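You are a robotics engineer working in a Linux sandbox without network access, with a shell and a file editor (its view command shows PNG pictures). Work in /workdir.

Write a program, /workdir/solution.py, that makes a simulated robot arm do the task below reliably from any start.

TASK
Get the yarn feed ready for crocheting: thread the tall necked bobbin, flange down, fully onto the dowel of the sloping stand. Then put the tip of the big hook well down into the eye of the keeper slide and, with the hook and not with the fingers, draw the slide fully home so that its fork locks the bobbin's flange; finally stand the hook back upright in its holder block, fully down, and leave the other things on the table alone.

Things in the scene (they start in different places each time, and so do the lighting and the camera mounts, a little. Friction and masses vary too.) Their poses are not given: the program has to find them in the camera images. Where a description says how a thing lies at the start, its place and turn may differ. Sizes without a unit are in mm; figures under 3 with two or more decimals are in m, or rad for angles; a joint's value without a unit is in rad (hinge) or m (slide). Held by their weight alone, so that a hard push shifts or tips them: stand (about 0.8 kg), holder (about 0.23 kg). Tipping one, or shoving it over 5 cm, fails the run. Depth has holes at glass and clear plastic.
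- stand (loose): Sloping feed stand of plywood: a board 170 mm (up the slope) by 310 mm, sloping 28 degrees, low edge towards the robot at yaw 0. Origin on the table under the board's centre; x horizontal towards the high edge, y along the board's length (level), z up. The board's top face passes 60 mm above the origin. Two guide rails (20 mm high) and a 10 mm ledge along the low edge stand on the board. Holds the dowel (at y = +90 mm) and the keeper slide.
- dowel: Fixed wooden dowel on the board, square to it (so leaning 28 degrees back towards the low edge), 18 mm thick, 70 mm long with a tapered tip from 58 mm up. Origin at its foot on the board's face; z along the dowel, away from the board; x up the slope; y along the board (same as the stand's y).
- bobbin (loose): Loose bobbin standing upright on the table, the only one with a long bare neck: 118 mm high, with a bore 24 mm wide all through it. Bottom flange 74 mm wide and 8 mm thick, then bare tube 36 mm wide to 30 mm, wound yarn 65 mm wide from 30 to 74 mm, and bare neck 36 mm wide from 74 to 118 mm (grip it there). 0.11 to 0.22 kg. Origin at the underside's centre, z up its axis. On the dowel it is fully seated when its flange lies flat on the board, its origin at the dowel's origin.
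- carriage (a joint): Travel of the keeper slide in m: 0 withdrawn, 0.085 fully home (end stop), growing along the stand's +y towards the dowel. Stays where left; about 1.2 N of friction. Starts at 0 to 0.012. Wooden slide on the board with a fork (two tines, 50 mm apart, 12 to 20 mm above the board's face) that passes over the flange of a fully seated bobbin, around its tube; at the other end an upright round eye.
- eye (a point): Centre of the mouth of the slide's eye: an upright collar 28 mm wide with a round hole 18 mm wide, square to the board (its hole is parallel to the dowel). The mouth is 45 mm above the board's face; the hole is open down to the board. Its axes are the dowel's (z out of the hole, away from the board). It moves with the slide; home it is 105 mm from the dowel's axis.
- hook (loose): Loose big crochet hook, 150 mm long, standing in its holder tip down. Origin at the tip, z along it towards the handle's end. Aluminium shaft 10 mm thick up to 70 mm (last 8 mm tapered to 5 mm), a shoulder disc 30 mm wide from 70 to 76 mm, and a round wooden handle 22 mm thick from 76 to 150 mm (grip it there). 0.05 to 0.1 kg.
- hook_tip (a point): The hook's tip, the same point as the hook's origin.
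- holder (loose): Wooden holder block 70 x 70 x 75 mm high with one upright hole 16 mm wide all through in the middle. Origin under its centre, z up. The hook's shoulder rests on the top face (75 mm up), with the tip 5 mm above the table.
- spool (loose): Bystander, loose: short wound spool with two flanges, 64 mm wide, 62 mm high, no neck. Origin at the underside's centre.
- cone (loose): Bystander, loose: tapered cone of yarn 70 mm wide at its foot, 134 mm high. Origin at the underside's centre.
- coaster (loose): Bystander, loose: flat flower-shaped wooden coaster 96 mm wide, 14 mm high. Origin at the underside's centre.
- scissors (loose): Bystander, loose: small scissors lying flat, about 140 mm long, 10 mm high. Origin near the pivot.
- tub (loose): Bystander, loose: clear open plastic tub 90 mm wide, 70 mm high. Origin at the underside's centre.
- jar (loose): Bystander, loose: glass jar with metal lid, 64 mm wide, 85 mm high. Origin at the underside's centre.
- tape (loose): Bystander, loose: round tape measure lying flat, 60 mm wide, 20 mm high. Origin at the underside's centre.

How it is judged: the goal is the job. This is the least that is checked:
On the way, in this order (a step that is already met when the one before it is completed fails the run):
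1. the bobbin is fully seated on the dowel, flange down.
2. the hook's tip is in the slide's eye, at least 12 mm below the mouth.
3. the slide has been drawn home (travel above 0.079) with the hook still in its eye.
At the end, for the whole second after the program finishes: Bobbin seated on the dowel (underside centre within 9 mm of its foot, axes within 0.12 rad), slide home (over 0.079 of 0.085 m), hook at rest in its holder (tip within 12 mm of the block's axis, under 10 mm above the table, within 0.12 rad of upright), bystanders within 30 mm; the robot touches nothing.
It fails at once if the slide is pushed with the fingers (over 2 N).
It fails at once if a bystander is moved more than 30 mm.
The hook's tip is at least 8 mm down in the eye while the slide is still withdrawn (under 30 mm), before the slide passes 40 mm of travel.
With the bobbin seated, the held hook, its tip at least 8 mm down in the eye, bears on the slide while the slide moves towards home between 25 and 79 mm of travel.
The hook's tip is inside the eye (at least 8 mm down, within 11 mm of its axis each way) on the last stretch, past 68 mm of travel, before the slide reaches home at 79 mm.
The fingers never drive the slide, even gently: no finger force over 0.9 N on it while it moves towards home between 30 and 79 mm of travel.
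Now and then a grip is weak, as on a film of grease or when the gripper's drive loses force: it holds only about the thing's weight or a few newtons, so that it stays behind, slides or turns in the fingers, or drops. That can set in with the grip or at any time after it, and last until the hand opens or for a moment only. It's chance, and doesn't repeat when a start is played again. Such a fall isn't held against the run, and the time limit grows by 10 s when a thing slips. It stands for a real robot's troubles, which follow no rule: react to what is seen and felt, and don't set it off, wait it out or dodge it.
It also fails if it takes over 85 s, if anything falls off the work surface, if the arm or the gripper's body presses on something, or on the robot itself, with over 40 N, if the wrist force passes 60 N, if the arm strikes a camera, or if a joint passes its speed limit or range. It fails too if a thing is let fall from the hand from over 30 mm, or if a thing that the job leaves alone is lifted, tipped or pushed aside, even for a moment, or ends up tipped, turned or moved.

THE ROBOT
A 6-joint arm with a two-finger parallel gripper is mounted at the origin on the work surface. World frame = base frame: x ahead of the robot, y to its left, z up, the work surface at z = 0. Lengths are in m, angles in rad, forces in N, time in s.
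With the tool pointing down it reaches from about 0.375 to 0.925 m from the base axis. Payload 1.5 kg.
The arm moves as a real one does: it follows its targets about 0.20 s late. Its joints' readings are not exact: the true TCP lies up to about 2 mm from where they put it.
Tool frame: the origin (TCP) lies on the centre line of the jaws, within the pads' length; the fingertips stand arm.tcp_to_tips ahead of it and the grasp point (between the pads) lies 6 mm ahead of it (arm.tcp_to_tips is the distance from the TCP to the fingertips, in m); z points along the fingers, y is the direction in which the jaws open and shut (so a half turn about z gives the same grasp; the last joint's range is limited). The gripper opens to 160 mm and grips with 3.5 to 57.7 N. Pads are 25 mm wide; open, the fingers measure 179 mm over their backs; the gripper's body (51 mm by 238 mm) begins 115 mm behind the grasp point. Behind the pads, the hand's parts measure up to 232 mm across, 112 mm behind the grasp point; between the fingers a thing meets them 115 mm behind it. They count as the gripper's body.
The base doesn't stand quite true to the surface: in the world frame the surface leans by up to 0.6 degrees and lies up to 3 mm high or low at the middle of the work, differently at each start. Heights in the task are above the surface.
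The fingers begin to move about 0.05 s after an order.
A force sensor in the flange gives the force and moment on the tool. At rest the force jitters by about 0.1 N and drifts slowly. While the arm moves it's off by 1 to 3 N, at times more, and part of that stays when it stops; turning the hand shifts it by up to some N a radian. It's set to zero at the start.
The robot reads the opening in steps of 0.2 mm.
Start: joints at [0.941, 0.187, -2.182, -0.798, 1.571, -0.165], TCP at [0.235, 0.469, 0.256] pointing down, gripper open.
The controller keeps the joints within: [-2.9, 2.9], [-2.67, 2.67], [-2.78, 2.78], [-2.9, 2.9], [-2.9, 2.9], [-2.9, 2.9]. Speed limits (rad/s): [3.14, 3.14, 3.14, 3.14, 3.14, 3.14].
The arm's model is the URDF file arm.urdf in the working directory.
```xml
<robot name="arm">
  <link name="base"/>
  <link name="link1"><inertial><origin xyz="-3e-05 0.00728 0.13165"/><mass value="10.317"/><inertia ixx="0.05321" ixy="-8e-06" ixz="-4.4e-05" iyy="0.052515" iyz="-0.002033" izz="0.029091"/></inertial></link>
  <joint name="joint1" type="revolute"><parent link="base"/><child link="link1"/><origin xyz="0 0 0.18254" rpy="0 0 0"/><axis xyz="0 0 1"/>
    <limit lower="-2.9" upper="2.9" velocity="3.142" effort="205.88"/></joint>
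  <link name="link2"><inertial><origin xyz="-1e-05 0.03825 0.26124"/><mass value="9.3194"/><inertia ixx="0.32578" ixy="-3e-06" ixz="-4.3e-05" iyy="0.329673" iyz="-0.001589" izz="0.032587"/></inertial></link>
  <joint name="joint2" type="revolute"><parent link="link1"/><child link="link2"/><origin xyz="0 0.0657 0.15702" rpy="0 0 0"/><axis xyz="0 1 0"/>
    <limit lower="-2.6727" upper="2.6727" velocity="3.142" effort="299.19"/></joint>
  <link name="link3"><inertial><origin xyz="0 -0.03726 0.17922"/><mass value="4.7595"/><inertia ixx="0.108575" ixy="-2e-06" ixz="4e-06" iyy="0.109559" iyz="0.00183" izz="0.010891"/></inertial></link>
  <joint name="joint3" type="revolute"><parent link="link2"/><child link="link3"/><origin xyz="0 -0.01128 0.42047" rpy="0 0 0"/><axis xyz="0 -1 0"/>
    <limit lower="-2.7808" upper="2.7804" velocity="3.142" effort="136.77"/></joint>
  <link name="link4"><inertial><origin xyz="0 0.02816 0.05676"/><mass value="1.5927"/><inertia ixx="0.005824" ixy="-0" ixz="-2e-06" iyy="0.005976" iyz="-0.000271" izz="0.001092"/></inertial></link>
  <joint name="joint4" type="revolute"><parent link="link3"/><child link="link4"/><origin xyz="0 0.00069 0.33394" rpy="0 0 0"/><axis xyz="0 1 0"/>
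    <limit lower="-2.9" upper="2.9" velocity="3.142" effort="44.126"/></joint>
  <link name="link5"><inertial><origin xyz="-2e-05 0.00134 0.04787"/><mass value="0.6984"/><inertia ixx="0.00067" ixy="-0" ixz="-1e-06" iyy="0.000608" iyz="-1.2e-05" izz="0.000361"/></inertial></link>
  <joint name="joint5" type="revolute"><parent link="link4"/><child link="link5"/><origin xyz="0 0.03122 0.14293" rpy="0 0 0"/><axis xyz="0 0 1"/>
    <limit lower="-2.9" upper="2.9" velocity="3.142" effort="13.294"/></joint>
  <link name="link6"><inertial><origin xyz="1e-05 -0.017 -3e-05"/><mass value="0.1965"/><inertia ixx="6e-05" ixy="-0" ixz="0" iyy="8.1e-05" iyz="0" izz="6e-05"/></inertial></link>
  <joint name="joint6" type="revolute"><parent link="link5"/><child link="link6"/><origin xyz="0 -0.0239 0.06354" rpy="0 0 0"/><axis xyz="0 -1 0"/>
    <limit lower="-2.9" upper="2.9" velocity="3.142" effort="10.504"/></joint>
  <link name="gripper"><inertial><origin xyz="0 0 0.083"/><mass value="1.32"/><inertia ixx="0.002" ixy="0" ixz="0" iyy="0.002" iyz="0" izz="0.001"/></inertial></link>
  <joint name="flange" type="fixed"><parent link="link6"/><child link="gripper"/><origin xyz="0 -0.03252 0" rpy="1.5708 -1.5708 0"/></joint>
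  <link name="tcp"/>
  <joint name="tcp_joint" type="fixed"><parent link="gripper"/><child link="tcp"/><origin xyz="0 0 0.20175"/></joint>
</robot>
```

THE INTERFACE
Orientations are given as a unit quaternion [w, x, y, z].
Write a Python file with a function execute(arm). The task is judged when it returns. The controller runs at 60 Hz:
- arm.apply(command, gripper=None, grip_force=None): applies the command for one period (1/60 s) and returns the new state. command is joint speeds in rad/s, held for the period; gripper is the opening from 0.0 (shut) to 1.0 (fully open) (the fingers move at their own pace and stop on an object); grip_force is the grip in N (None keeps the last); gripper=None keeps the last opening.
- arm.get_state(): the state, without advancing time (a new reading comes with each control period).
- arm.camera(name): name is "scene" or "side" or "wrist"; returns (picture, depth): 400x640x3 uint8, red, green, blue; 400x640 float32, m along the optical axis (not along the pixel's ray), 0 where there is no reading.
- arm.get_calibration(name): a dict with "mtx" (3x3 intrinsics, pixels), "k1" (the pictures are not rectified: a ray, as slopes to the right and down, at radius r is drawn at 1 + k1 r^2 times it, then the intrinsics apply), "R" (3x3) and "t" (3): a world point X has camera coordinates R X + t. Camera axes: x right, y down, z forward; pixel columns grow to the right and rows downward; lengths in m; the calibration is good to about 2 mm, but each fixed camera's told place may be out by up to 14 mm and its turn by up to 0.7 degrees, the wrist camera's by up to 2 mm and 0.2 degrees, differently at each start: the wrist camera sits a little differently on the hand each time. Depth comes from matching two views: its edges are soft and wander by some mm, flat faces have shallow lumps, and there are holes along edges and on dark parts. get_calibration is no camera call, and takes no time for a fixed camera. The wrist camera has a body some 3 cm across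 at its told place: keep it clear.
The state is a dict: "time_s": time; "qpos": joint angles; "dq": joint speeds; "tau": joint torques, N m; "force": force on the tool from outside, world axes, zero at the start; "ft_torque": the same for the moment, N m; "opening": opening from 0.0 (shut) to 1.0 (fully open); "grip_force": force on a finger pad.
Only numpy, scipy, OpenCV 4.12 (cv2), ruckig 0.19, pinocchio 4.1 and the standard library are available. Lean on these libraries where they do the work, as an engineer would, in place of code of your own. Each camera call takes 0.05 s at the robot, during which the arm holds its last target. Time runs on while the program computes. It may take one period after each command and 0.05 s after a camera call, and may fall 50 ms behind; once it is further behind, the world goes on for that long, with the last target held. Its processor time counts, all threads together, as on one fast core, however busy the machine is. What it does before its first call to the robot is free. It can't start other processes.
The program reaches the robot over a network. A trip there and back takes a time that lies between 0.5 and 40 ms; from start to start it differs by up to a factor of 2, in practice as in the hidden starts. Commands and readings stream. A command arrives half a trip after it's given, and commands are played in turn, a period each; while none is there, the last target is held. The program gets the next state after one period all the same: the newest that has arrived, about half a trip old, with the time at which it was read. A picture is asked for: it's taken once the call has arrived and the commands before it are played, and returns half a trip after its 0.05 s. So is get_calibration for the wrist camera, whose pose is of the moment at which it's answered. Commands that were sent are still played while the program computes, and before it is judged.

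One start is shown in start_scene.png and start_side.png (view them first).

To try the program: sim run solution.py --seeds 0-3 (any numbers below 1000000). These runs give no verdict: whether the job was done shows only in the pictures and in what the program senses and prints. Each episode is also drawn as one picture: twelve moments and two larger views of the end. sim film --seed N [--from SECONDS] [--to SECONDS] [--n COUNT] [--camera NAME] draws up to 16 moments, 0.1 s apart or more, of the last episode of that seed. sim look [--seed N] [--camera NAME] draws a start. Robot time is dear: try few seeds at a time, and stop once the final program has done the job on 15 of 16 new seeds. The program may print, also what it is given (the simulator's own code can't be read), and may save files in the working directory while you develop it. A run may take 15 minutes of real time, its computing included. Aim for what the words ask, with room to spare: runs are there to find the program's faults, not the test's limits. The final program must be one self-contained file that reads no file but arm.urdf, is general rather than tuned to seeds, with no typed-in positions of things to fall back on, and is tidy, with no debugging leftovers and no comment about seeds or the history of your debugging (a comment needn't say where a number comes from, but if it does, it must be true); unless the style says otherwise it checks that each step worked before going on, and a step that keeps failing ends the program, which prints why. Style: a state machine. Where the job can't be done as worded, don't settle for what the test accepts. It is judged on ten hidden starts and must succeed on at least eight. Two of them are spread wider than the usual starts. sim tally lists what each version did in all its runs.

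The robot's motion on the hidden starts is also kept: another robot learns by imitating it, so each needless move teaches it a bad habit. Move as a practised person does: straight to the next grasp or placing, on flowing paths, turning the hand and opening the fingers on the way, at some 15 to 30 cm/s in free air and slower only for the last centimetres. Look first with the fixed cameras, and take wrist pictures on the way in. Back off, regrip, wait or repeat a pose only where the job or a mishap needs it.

```bash
cd /workdir; ls -la; cat arm.urdf | head -5; sim --help; nproc; python3 --version
```

View /workdir/start_scene.png

View /workdir/start_side.png

```text
total 740
drwxr-xr-x  3 agent agent   4096 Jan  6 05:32 .
drwxr-xr-x 23 root  root    4096 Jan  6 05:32 ..
-rw-r--r--  1 agent agent   3054 Jan  1  1970 arm.urdf
drwxr-xr-x  2 agent agent   4096 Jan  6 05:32 pics
-rw-r--r--  1 agent agent 388762 Jan  1  1970 start_scene.png
-rw-r--r--  1 agent agent 349420 Jan  1  1970 start_side.png
<robot name="arm">
  <link name="base"/>
  <link name="link1"><inertial><origin xyz="-3e-05 0.00728 0.13165"/><mass value="10.317"/><inertia ixx="0.05321" ixy="-8e-06" ixz="-4.4e-05" iyy="0.052515" iyz="-0.002033" izz="0.029091"/></inertial></link>
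  <joint name="joint1" type="revolute"><parent link="base"/><child link="link1"/><origin xyz="0 0 0.18254" rpy="0 0 0"/><axis xyz="0 0 1"/>
    <limit lower="-2.9" upper="2.9" velocity="3.142" effort="205.88"/></joint>
usage: sim [-h] {run,look,film,tally} ...

positional arguments:
  {run,look,film,tally}

options:
  -h, --help            show this help message and exit
4
Python 3.13.15
```

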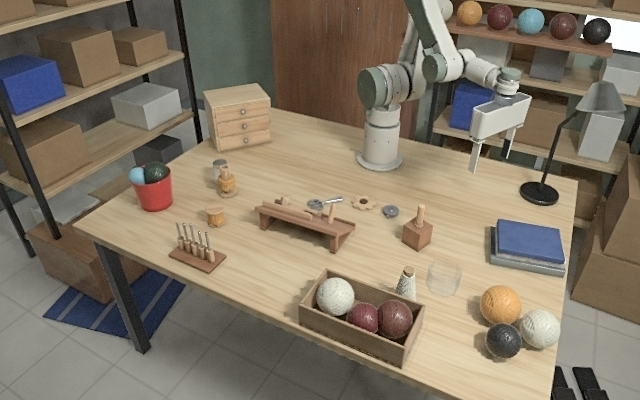

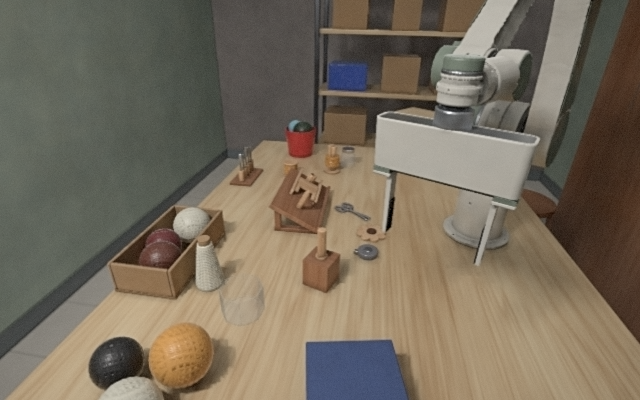

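```bash
cd /workdir; for c in run look film tally; do sim $c --help; done; ls pics; sim tally; cat arm.urdf | tail -8; python3 -c "import matplotlib" ; python3 -c "import PIL"; pip list 2>/dev/null
```

```text
usage: sim run [-h] [--seeds SEEDS] [--film] program

positional arguments:
  program

options:
  -h, --help     show this help message and exit
  --seeds SEEDS
  --film
usage: sim look [-h] [--seed SEED] [--camera CAMERA]

options:
  -h, --help       show this help message and exit
  --seed SEED
  --camera CAMERA
usage: sim film [-h] [--seed SEED] [--from START] [--to STOP] [--n N]
                [--camera CAMERA]

options:
  -h, --help       show this help message and exit
  --seed SEED
  --from START
  --to STOP
  --n N
  --camera CAMERA
usage: sim tally [-h] [program]

positional arguments:
  program

options:
  -h, --help  show this help message and exit
no runs yet
  <link name="link6"><inertial><origin xyz="1e-05 -0.017 -3e-05"/><mass value="0.1965"/><inertia ixx="6e-05" ixy="-0" ixz="0" iyy="8.1e-05" iyz="0" izz="6e-05"/></inertial></link>
  <joint name="joint6" type="revolute"><parent link="link5"/><child link="link6"/><origin xyz="0 -0.0239 0.06354" rpy="0 0 0"/><axis xyz="0 -1 0"/>
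    <limit lower="-2.9" upper="2.9" velocity="3.142" effort="10.504"/></joint>
  <link name="gripper"><inertial><origin xyz="0 0 0.083"/><mass value="1.32"/><inertia ixx="0.002" ixy="0" ixz="0" iyy="0.002" iyz="0" izz="0.001"/></inertial></link>
  <joint name="flange" type="fixed"><parent link="link6"/><child link="gripper"/><origin xyz="0 -0.03252 0" rpy="1.5708 -1.5708 0"/></joint>
  <link name="tcp"/>
  <joint name="tcp_joint" type="fixed"><parent link="gripper"/><child link="tcp"/><origin xyz="0 0 0.20175"/></joint>
</robot>
Traceback (most recent call last):
  File "<string>", line 1, in <module>
    import matplotlib
ModuleNotFoundError: No module named 'matplotlib'
```

```bash
cd /workdir; for s in 1 2 3 4 5 6; do sim look --seed $s --camera scene; done; sim look --seed 1 --camera wrist; sim look --seed 1; ls pics
```

```text
picture: /workdir/pics/look_1.png
picture: /workdir/pics/look_2.png
picture: /workdir/pics/look_3.png
picture: /workdir/pics/look_4.png
picture: /workdir/pics/look_5.png
picture: /workdir/pics/look_6.png
picture: /workdir/pics/look_7.png
picture: /workdir/pics/look_8.png
look_1.png
look_2.png
look_3.png
look_4.png
look_5.png
look_6.png
look_7.png
look_8.png
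```

```bash
cd /workdir; python3 -c "
import cv2,numpy as np
im=[cv2.imread(f'pics/look_{i}.png') for i in range(1,9)]
print([i.shape for i in im])
cv2.imwrite('m.png',np.vstack([np.hstack(im[i:i+2]) for i in (0,2,4)]))
"
```

View /workdir/m.png

View /workdir/pics/look_7.png

```text
[(400, 640, 3), (400, 640, 3), (400, 640, 3), (400, 640, 3), (400, 640, 3), (400, 640, 3), (400, 640, 3), (400, 640, 3)]
```

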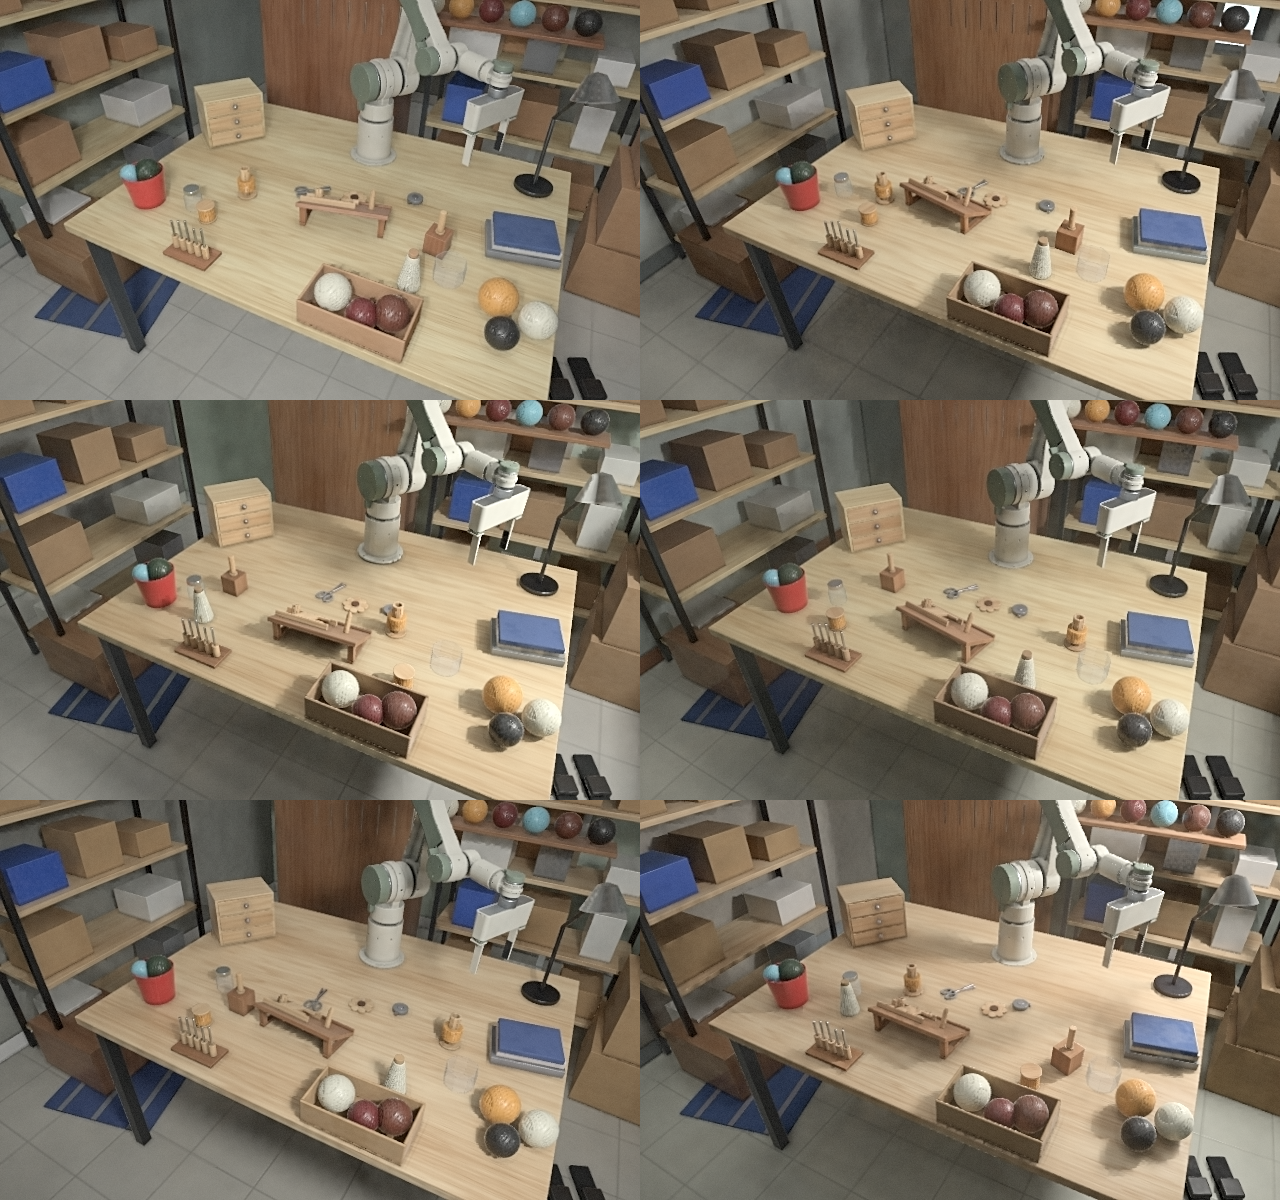

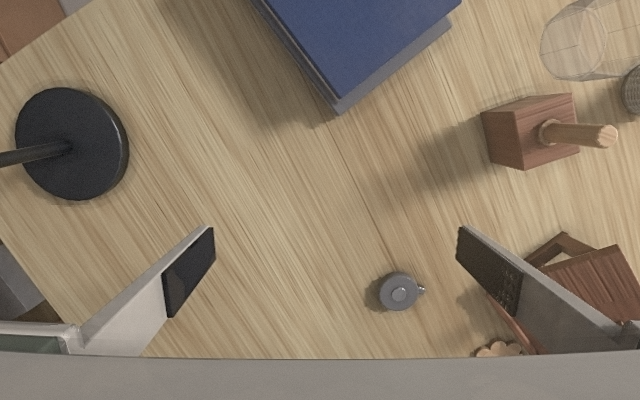

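```bash
cd /workdir; mkdir -p dev data; cat > dev/cap0.py <<'E'
import numpy as np, pickle, time, os
def execute(arm):
    d={}
    for n in ("scene","side","wrist"):
        d[n]=(arm.camera(n),arm.get_calibration(n))
    d['s']=arm.get_state()
    k=len(os.listdir('data'))
    print(k,[a for a in dir(arm) if not a.startswith('_')],arm.tcp_to_tips)
    np.set_printoptions(precision=4,suppress=True)
    print(d['s'])
    for n in ("scene","side","wrist"):
        c=d[n][1]; print(n,c, -np.array(c['R']).T@c['t'])
    pickle.dump(d,open(f'data/c{k}_{os.getpid()}.pkl','wb'))
E
time sim run dev/cap0.py --seeds 1-2; ls data
```

```text
seed 1: ran (1.46 s)
  peaks (forces smoothed over 0.04 s; joint_speed as a share of its limit): {'wrist_N': 0.12, 'joint_speed': 0.0}
  printed:
    1 ['PlanningError', 'apply', 'camera', 'get_calibration', 'get_state', 'tcp_to_tips'] 0.017
    {'time_s': 0.1583, 'qpos': array([ 0.9409,  0.187 , -2.1898, -0.7919,  1.5709, -0.1652]), 'dq': array([ 0.0008, -0.0006, -0.0022, -0.    , -0.0011,  0.0003]), 'tau': array([ -0.2767, -33.8932,  19.7406,  -4.9981,  -0.0173,  -0.0055]), 'force': array([-0.1737,  0.2596, -0.0199]), 'ft_torque': array([-0.0027,  0.0003,  0.0077]), 'grip_force': 0.0, 'opening': 1.000275068767192}
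    scene {'mtx': array([[450.6527,   0.    , 324.8204],
           [  0.    , 450.6527, 200.7894],
           [  0.    ,   0.    ,   1.    ]]), 'k1': -0.06794431251079348, 'R': array([[-0.4502,  0.8928,  0.0131],
           [ 0.5183,  0.2732, -0.8104],
           [-0.7271, -0.358 , -0.5858]]), 't': array([ 0.2127, -0.2161,  1.9595])} [1.6325 0.5707 0.97  ]
    side {'mtx': array([[351.3001,   0.    , 320.0074],
           [  0.    , 351.3001, 197.577 ],
           [  0.    ,   0.    ,   1.    ]]), 'k1': -0.018546277747573437, 'R': array([[-0.991 , -0.1339, -0.0085],
           [-0.053 ,  0.4484, -0.8923],
           [ 0.1233, -0.8837, -0.4514]]), 't': array([0.5074, 0.0984, 1.1313])} [0.3685 1.0236 0.6028]
    wrist {'mtx': array([[320.3722,   0.    , 319.2942],
           [  0.    , 320.3722, 200.645 ],
           [  0.    ,   0.    ,   1.    ]]), 'k1': -0.05080160227837548, 'R': array([[ 0.8936, -0.4488, -0.0014],
           [-0.4332, -0.8633,  0.2589],
           [-0.1174, -0.2308, -0.9659]]), 't': array([0.0129, 0.4664, 0.571 ])} [0.2575 0.5402 0.4308]
seed 2: ran (1.47 s)
  peaks (forces smoothed over 0.04 s; joint_speed as a share of its limit): {'wrist_N': 0.05, 'joint_speed': 0.0}
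  printed:
    0 ['PlanningError', 'apply', 'camera', 'get_calibration', 'get_state', 'tcp_to_tips'] 0.017
    {'time_s': 0.1667, 'qpos': array([ 0.9408,  0.187 , -2.1816, -0.7919,  1.5709, -0.1652]), 'dq': array([-0.0012,  0.0007,  0.0017,  0.001 , -0.0008, -0.0003]), 'tau': array([ -0.1289, -34.5336,  21.5322,  -5.0255,  -0.0089,   0.0066]), 'force': array([-0.0591,  0.0008, -0.1334]), 'ft_torque': array([ 0.0072, -0.0007, -0.0041]), 'grip_force': 0.0, 'opening': 1.000275068767192}
    scene {'mtx': array([[450.6527,   0.    , 324.8204],
           [  0.    , 450.6527, 200.7894],
           [  0.    ,   0.    ,   1.    ]]), 'k1': -0.06794431251079348, 'R': array([[-0.4617,  0.887 , -0.0085],
           [ 0.534 ,  0.2703, -0.8011],
           [-0.7083, -0.3744, -0.5984]]), 't': array([ 0.2349, -0.2245,  1.9834])} [1.6332 0.5949 1.0091]
    side {'mtx': array([[351.3001,   0.    , 320.0074],
           [  0.    , 351.3001, 197.577 ],
           [  0.    ,   0.    ,   1.    ]]), 'k1': -0.018546277747573437, 'R': array([[-0.9862, -0.1658, -0.0041],
           [-0.074 ,  0.4619, -0.8838],
           [ 0.1485, -0.8713, -0.4678]]), 't': array([0.5289, 0.1103, 1.1374])} [0.3609 1.0277 0.6318]
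    wrist {'mtx': array([[320.3722,   0.    , 319.2942],
           [  0.    , 320.3722, 200.645 ],
           [  0.    ,   0.    ,   1.    ]]), 'k1': -0.05080160227837548, 'R': array([[ 0.8936, -0.4488,  0.    ],
           [-0.4345, -0.865 ,  0.251 ],
           [-0.1127, -0.2244, -0.968 ]]), 't': array([0.0119, 0.4725, 0.5719])} [0.2591 0.5423 0.435 ]
2 run
c0_1268.pkl
c1_1267.pkl

real	0m3.354s
user	0m0.037s
sys	0m0.000s
```

```bash
cd /workdir; cat > dev/u.py <<'E'
import numpy as np, cv2, pickle
np.set_printoptions(precision=4,suppress=True,linewidth=160)
def cloud(depth,c):
    K=np.array(c['mtx']);v,u=np.mgrid[:400,:640]
    x=(u-K[0,2])/K[0,0];y=(v-K[1,2])/K[1,1]
    a,b=x.copy(),y.copy()
    for _ in range(8):
        f=1+c['k1']*(a*a+b*b);a=x/f;b=y/f
    P=np.dstack([a*depth,b*depth,depth])
    return (P-c['t'])@np.array(c['R'])
def top(P,rgb,ok,x0=0.1,x1=1.1,y0=-.7,y1=.7,res=.002,zmax=.16):
    p=P[ok];col=rgb[ok]
    m=(p[:,0]>x0)&(p[:,0]<x1)&(p[:,1]>y0)&(p[:,1]<y1)&(p[:,2]<.25)
    p=p[m];col=col[m];o=np.argsort(p[:,2]);p=p[o];col=col[o]
    H=int((x1-x0)/res)+1;W=int((y1-y0)/res)+1
    i=((x1-p[:,0])/res).astype(int);j=((y1-p[:,1])/res).astype(int)
    a=np.zeros((H,W,3),np.uint8);b=a.copy()
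    a[i,j]=col[:,::-1]
    b[i,j]=cv2.applyColorMap(np.clip((p[:,2]+.02)/zmax*255,0,255).astype(np.uint8)[:,None],cv2.COLORMAP_TURBO)[:,0]
    return a,b
def hcol(P,d,lo=-.02,hi=.16):
    im=cv2.applyColorMap(np.clip((P[...,2]-lo)/(hi-lo)*255,0,255).astype(np.uint8),cv2.COLORMAP_TURBO);im[d==0]=0;return im
E
python3 -c "
import sys;sys.path.insert(0,'dev')
from u import *
import glob
d=pickle.load(open(glob.glob('data/c1*')[0],'rb'))
rows=[];tops=[]
for n in ('scene','side','wrist'):
    (rgb,dep),c=d[n];P=cloud(dep,c)
    rows.append(np.hstack([rgb[...,::-1],hcol(P,dep)]))
    tops.append(top(P,rgb,dep>0)[1])
cv2.imwrite('m.png',np.vstack(rows));cv2.imwrite('m2.png',np.hstack(tops[:2]))
"
```

View /workdir/m.png

View /workdir/m2.png

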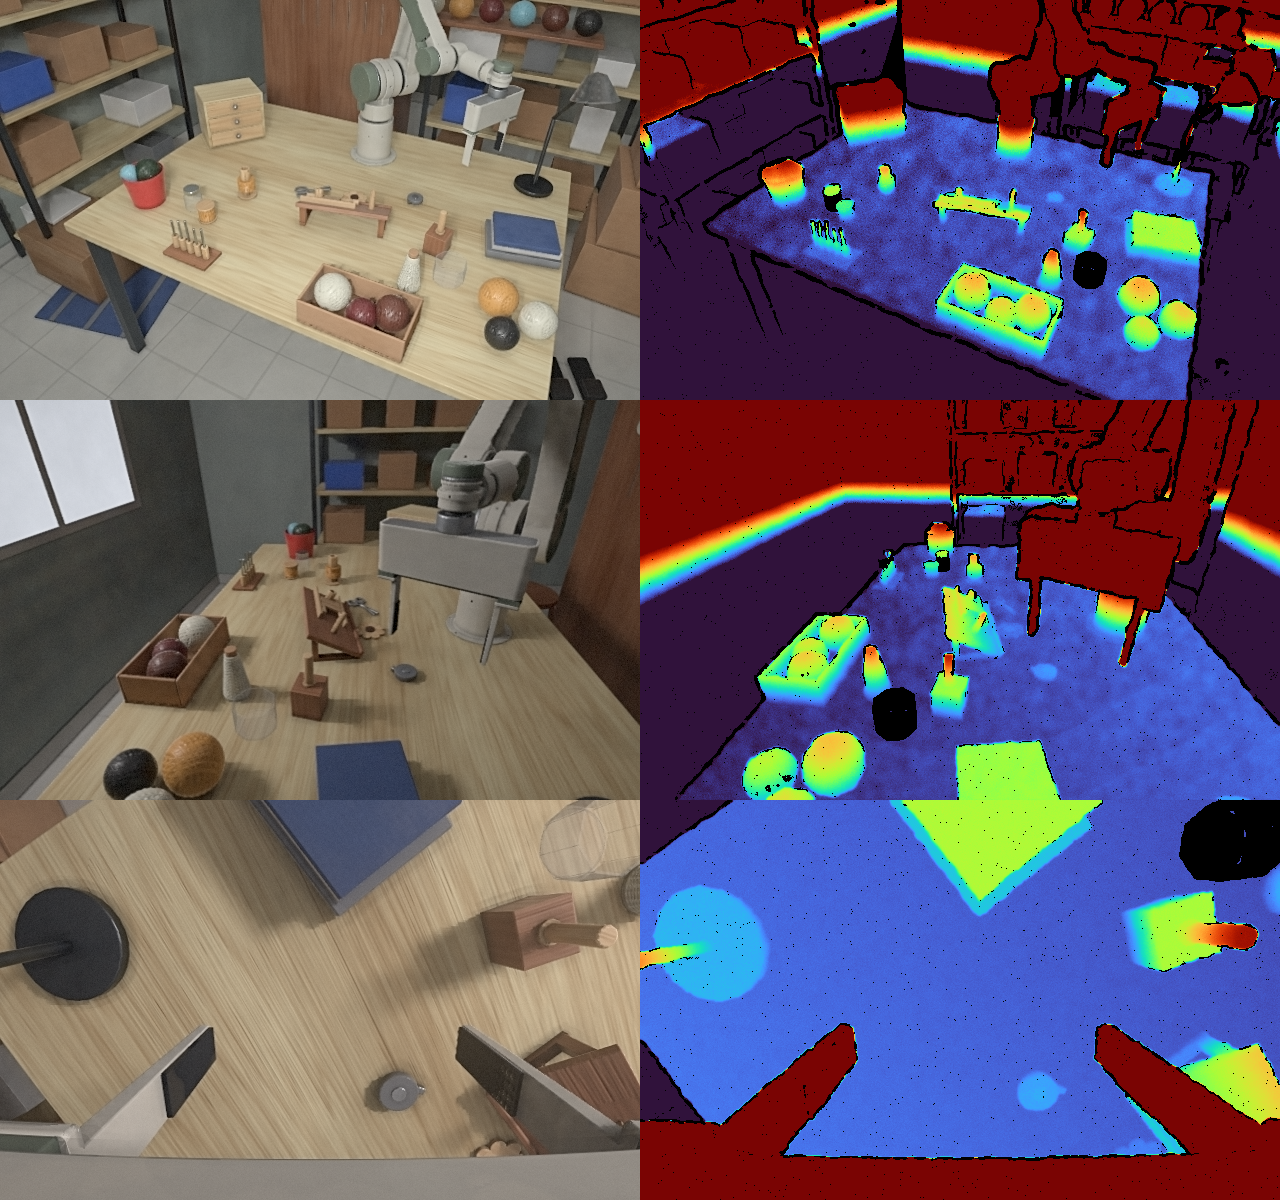

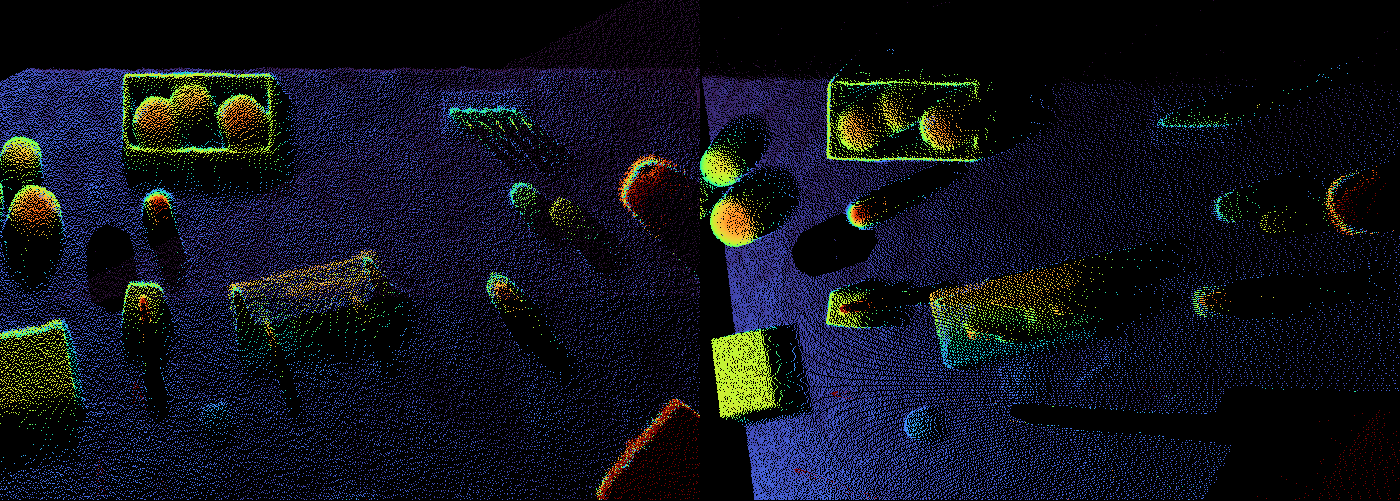

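```bash
cd /workdir; cat > dev/cap1.py <<'E'
import numpy as np, pickle, time, os, pinocchio as pin
from scipy.spatial.transform import Rotation as Ro
M=pin.buildModelFromUrdf('arm.urdf');D=M.createData();F=M.getFrameId('tcp')
def fk(q):
    pin.framesForwardKinematics(M,D,q);return D.oMf[F].copy()
DOWN=np.diag([1.,-1,-1])
def se(x): return pin.SE3(Ro.from_euler('ZYX',x[3:]).as_matrix()@DOWN,np.array(x[:3]))
def ik(T,q):
    for _ in range(3):
        e=pin.log6(fk(q).actInv(T)).vector
        J=pin.computeFrameJacobian(M,D,q,F)
        q=q+np.linalg.solve(J.T@J+1e-6*np.eye(6),J.T@e)
    return q
def execute(arm):
    s=arm.get_state();q=s['qpos'].copy();T=fk(q);print(T)
    x=np.r_[T.translation,Ro.from_matrix(T.rotation@DOWN).as_euler('ZYX')];print(x)
    log=[];pics=[]
    def pic(cal=True):
        s0=arm.get_state();im=arm.camera('wrist');s1=arm.get_state()
        c=arm.get_calibration('wrist') if cal else None
        pics.append(dict(im=im,c=c,s0=s0,s1=s1,s2=arm.get_state(),n=len(log)))
    def go(x1,T,g=None,at=()):
        nonlocal x,q
        n=int(T*60);x1=np.array(x1)
        for i in range(1,n+1):
            u=i/n;u=u**3*(10-15*u+6*u*u)
            q1=ik(se(x+(x1-x)*u),q);s=arm.apply((q1-q)*60,g);q=q1;log.append((q,s))
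            if i in at: pic(False)
        x=x1
    def wait(T): go(x,T)
    pic()
    go([.47,.1,.26,.25,0,0],1.8,.45,at=(50,70,90));wait(.8);pic()
    go([.47,.0,.17,.25,0,0],1.,at=(30,));wait(.8);pic()
    go([.42,.17,.2,.25,0,0],1.2,at=(36,));wait(.8);pic()
    go([.52,.41,.22,.6,.35,0],1.6);wait(.8);pic()
    go([.55,-.31,.2,-.5,.35,0],3.5);wait(.8);pic()
    pickle.dump((log,pics),open('data/d1.pkl','wb'))
E
sim run dev/cap1.py --seeds 1
cat > dev/a1.py <<'E'
import sys;sys.path.insert(0,'dev')
from u import *
from cap1 import *
log,pics=pickle.load(open('data/d1.pkl','rb'))
rows=[]
for p in pics:
    print(p['n'],p['s0']['time_s'],p['s1']['time_s'],p['s2']['time_s'],log[min(p['n'],len(log)-1)][1]['time_s'])
    if p['c']:
        c=p['c'];C=pin.SE3(np.array(c['R']),np.array(c['t'])).inverse();H=fk(p['s2']['qpos']).actInv(C)
        print('   ',H.translation,pin.log3(H.rotation))
        if p['n']:
            print('   err',p['s2']['qpos']-log[p['n']-1][0],fk(p['s2']['qpos']).translation-fk(log[p['n']-1][0]).translation,p['s2']['force'],p['s2']['qpos'])
            rows.append(np.hstack([p['im'][0][...,::-1],hcol(cloud(p['im'][1],c),p['im'][1])]))
cv2.imwrite('m.png',np.vstack(rows[:3]));cv2.imwrite('m2.png',np.vstack(rows[3:]))
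for i in range(0,160,4): print(i,round(log[i][1]['time_s'],3),log[i][0][[0,1,2,5]],log[i][1]['qpos'][[0,1,2,5]],log[i][1]['dq'][0].round(3),log[i][1]['force'].round(1),round(log[i][1]['opening'],3))
E
python3 dev/a1.py
```

View /workdir/m.png

View /workdir/m2.png

```text
seed 1: ran (15.06 s, 0.07 s of it while the program computed)
  peaks (forces smoothed over 0.04 s; joint_speed as a share of its limit): {'wrist_N': 2.63, 'joint_speed': 0.39}
  printed:
      R =
       0.448133    0.893928 -0.00838886
        0.89386   -0.448205  -0.0112881
     -0.0138507 -0.00243989   -0.999901
      p = 0.231964 0.464802 0.250702
    
    [0.23196378 0.46480203 0.25070163 1.10607271 0.01385111 0.00244013]
seed 1 drawn, picture: /workdir/pics/film_3_1.png
1 run
0 0.0 0.05 0.0583 0.075
    [ 0.0764 -0.0114 -0.1811] [-0.1955 -0.194   1.5628]
50 0.8917 0.9417 0.9417 0.9583
70 1.275 1.325 1.325 1.3417
90 1.6583 1.7167 1.7167 1.7333
156 2.8167 2.8667 2.8667 2.8833
    [ 0.0764 -0.0114 -0.1811] [-0.1955 -0.194   1.5628]
   err [ 0.     -0.0001  0.0082 -0.0058 -0.0001 -0.    ] [0.0055 0.0001 0.0049] [-3.6827  1.0904 -0.6414] [ 0.029   0.082  -2.2843 -0.8096  1.5707 -0.221 ]
186 3.3667 3.425 3.425 3.4417
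264 4.725 4.775 4.775 4.7917
    [ 0.0764 -0.0114 -0.1811] [-0.1955 -0.194   1.5628]
   err [ 0.     -0.0002  0.0083 -0.0057 -0.0001  0.    ] [ 0.0061 -0.0012  0.0041] [-3.1844  0.2708  0.0735] [-0.1847  0.3203 -2.4354 -1.1992  1.5707 -0.4347]
300 5.375 5.425 5.425 5.4417
384 6.825 6.8833 6.8833 6.9
    [ 0.0764 -0.0114 -0.1812] [-0.1955 -0.1939  1.5628]
   err [-0.0002 -0.0001  0.0082 -0.0058 -0.0001 -0.    ] [0.0059 0.001  0.0042] [-2.5812  0.0719 -0.1796] [ 0.1927  0.1919 -2.4482 -1.0833  1.5707 -0.0571]
528 9.2833 9.3333 9.3417 9.3583
    [ 0.0764 -0.0114 -0.1812] [-0.1955 -0.1939  1.5628]
   err [-0.0001 -0.      0.008  -0.0058 -0.0001  0.    ] [0.0047 0.0028 0.0039] [-1.1073  0.2144  0.1206] [ 0.5443  0.6377 -1.3714 -0.1027  1.5516 -0.0522]
786 13.6417 13.6917 13.6917 13.6417
    [ 0.0764 -0.0114 -0.1812] [-0.1954 -0.194   1.5629]
   err [-0.     -0.0001  0.0082 -0.0058 -0.0001 -0.0001] [ 0.0046 -0.0035  0.0039] [-3.6775  1.3582  0.7782] [-0.6319  0.5958 -1.5176 -0.2094  1.5256 -0.124 ]
0 0.075 [ 0.9409  0.1871 -2.1897 -0.1652] [ 0.9409  0.1871 -2.1898 -0.1652] 0.0 [ 0.1  0.  -0.3] 1.0
4 0.142 [ 0.9401  0.1866 -2.1903 -0.1651] [ 0.9409  0.187  -2.1898 -0.1652] 0.0 [-0.1 -0.  -0.1] 0.986
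8 0.208 [ 0.9368  0.1847 -2.1928 -0.1649] [ 0.9409  0.1869 -2.1898 -0.1652] 0.0 [-0.2  0.  -0.3] 0.921
12 0.275 [ 0.9293  0.1803 -2.1983 -0.1644] [ 0.9407  0.1865 -2.1898 -0.1652] -0.011 [-0.3  0.6 -0.7] 0.842
16 0.342 [ 0.9164  0.1729 -2.2076 -0.1636] [ 0.9386  0.1852 -2.19   -0.1652] -0.057 [-0.5  0.6 -0.4] 0.758
20 0.408 [ 0.8973  0.1623 -2.2208 -0.1628] [ 0.933   0.1819 -2.1913 -0.1648] -0.115 [-1.   1.7  1. ] 0.674
24 0.475 [ 0.8712  0.1485 -2.2377 -0.1621] [ 0.9229  0.1761 -2.197  -0.1641] -0.189 [-0.3  2.4  0.5] 0.59
28 0.542 [ 0.8379  0.132  -2.2574 -0.162 ] [ 0.9074  0.1676 -2.2073 -0.1634] -0.278 [-0.4  2.2 -0.1] 0.506
32 0.608 [ 0.7971  0.1133 -2.2789 -0.163 ] [ 0.8857  0.156  -2.2212 -0.1629] -0.374 [-0.3  2.2 -0.4] 0.464
36 0.675 [ 0.7491  0.0935 -2.301  -0.1654] [ 0.8575  0.1416 -2.2381 -0.1628] -0.472 [-1.9  1.6 -1.1] 0.454
40 0.742 [ 0.6944  0.0737 -2.3222 -0.1695] [ 0.8225  0.1249 -2.2574 -0.1628] -0.578 [-1.2  2.5 -1.7] 0.45
44 0.808 [ 0.634   0.0553 -2.341  -0.1754] [ 0.7804  0.1065 -2.2779 -0.1644] -0.683 [-1.2  1.1  0.4] 0.45
48 0.875 [ 0.5692  0.0394 -2.3564 -0.1827] [ 0.7315  0.0874 -2.2985 -0.1676] -0.781 [-1.7  1.2 -0.3] 0.45
52 0.992 [ 0.5018  0.0273 -2.3672 -0.1911] [ 0.6342  0.0561 -2.3305 -0.1757] -0.781 [ 1.4 -2.5  0.2] 0.45
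56 1.058 [ 0.4339  0.0197 -2.3732 -0.1997] [ 0.5881  0.0435 -2.3428 -0.1807] -0.689 [-4.   0.9  0.6] 0.45
60 1.125 [ 0.3674  0.0169 -2.3742 -0.2077] [ 0.5372  0.033  -2.3524 -0.1868] -0.82 [-2.   0.8 -0.6] 0.45
64 1.192 [ 0.3045  0.0186 -2.3706 -0.2145] [ 0.4796  0.0246 -2.3598 -0.1938] -0.907 [-2.9  0.6 -1. ] 0.45
68 1.258 [ 0.2467  0.0241 -2.3632 -0.2197] [ 0.4178  0.0194 -2.3634 -0.2009] -0.935 [-1.5  1.5 -0.6] 0.45
72 1.375 [ 0.1952  0.0323 -2.353  -0.2229] [ 0.3124  0.0186 -2.362  -0.2116] -0.777 [ 0.9 -1.9  0.4] 0.45
76 1.442 [ 0.1507  0.042  -2.3412 -0.2246] [ 0.2683  0.0204 -2.3587 -0.216 ] -0.615 [-0.   1.1 -1.5] 0.45
80 1.508 [ 0.1138  0.052  -2.3291 -0.2248] [ 0.2262  0.0249 -2.3527 -0.2191] -0.633 [-2.6  0.2  0.1] 0.45
84 1.575 [ 0.0842  0.0613 -2.3179 -0.2243] [ 0.1848  0.0319 -2.3438 -0.2213] -0.608 [-2.9  1.3 -1.6] 0.45
88 1.642 [ 0.0619  0.0692 -2.3083 -0.2233] [ 0.1461  0.0408 -2.3331 -0.2226] -0.547 [-3.6  1.9 -0.7] 0.45
92 1.767 [ 0.0461  0.0752 -2.301  -0.2224] [ 0.0886  0.0571 -2.3139 -0.2229] -0.341 [-2.6 -1.1 -0.3] 0.45
96 1.833 [ 0.0361  0.0792 -2.2961 -0.2216] [ 0.0706  0.0628 -2.3072 -0.2229] -0.224 [-3.1 -0.2  1.2] 0.45
100 1.9 [ 0.0309  0.0813 -2.2935 -0.2212] [ 0.0568  0.0682 -2.301  -0.2229] -0.184 [-1.8 -0.5  0.4] 0.45
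104 1.967 [ 0.0292  0.0821 -2.2926 -0.221 ] [ 0.0462  0.073  -2.2951 -0.2223] -0.136 [-2.8  1.3  0.3] 0.45
108 2.033 [ 0.029   0.0821 -2.2925 -0.221 ] [ 0.0387  0.0767 -2.2905 -0.2218] -0.087 [-2.2  0.3 -0.2] 0.45
112 2.1 [ 0.029   0.0821 -2.2925 -0.221 ] [ 0.0343  0.0791 -2.2878 -0.2214] -0.047 [-2.7 -0.1 -0.5] 0.45
116 2.167 [ 0.029   0.0821 -2.2925 -0.221 ] [ 0.0321  0.0803 -2.2865 -0.2212] -0.022 [-3.3  0.2 -1.1] 0.45
120 2.233 [ 0.029   0.0821 -2.2925 -0.221 ] [ 0.0311  0.0809 -2.2858 -0.2212] -0.01 [-2.5 -0.1 -0.6] 0.45
124 2.3 [ 0.029   0.0821 -2.2925 -0.221 ] [ 0.0306  0.0813 -2.2854 -0.2211] -0.006 [-2.8  0.7 -0.4] 0.45
128 2.367 [ 0.029   0.0821 -2.2925 -0.221 ] [ 0.0303  0.0815 -2.2851 -0.2211] -0.003 [-2.9  0.4 -0.7] 0.45
132 2.433 [ 0.029   0.0821 -2.2925 -0.221 ] [ 0.03    0.0816 -2.2848 -0.221 ] -0.004 [-3.5  0.7 -0.5] 0.45
136 2.5 [ 0.029   0.0821 -2.2925 -0.221 ] [ 0.0297  0.0817 -2.2846 -0.221 ] -0.004 [-3.4  0.8 -0.6] 0.45
140 2.567 [ 0.029   0.0821 -2.2925 -0.221 ] [ 0.0295  0.0818 -2.2846 -0.2211] -0.004 [-3.6  0.8 -0.8] 0.45
144 2.633 [ 0.029   0.0821 -2.2925 -0.221 ] [ 0.0293  0.0819 -2.2845 -0.221 ] -0.003 [-3.5  0.7 -0.5] 0.45
148 2.7 [ 0.029   0.0821 -2.2925 -0.221 ] [ 0.0292  0.0819 -2.2844 -0.2211] -0.003 [-3.6  0.8 -0.5] 0.45
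152 2.767 [ 0.029   0.0821 -2.2925 -0.221 ] [ 0.0291  0.082  -2.2844 -0.221 ] -0.002 [-3.6  0.7 -0.6] 0.45
156 2.883 [ 0.029   0.0821 -2.2925 -0.221 ] [ 0.029   0.082  -2.2843 -0.221 ] -0.001 [-3.8  0.9 -0.6] 0.45
```

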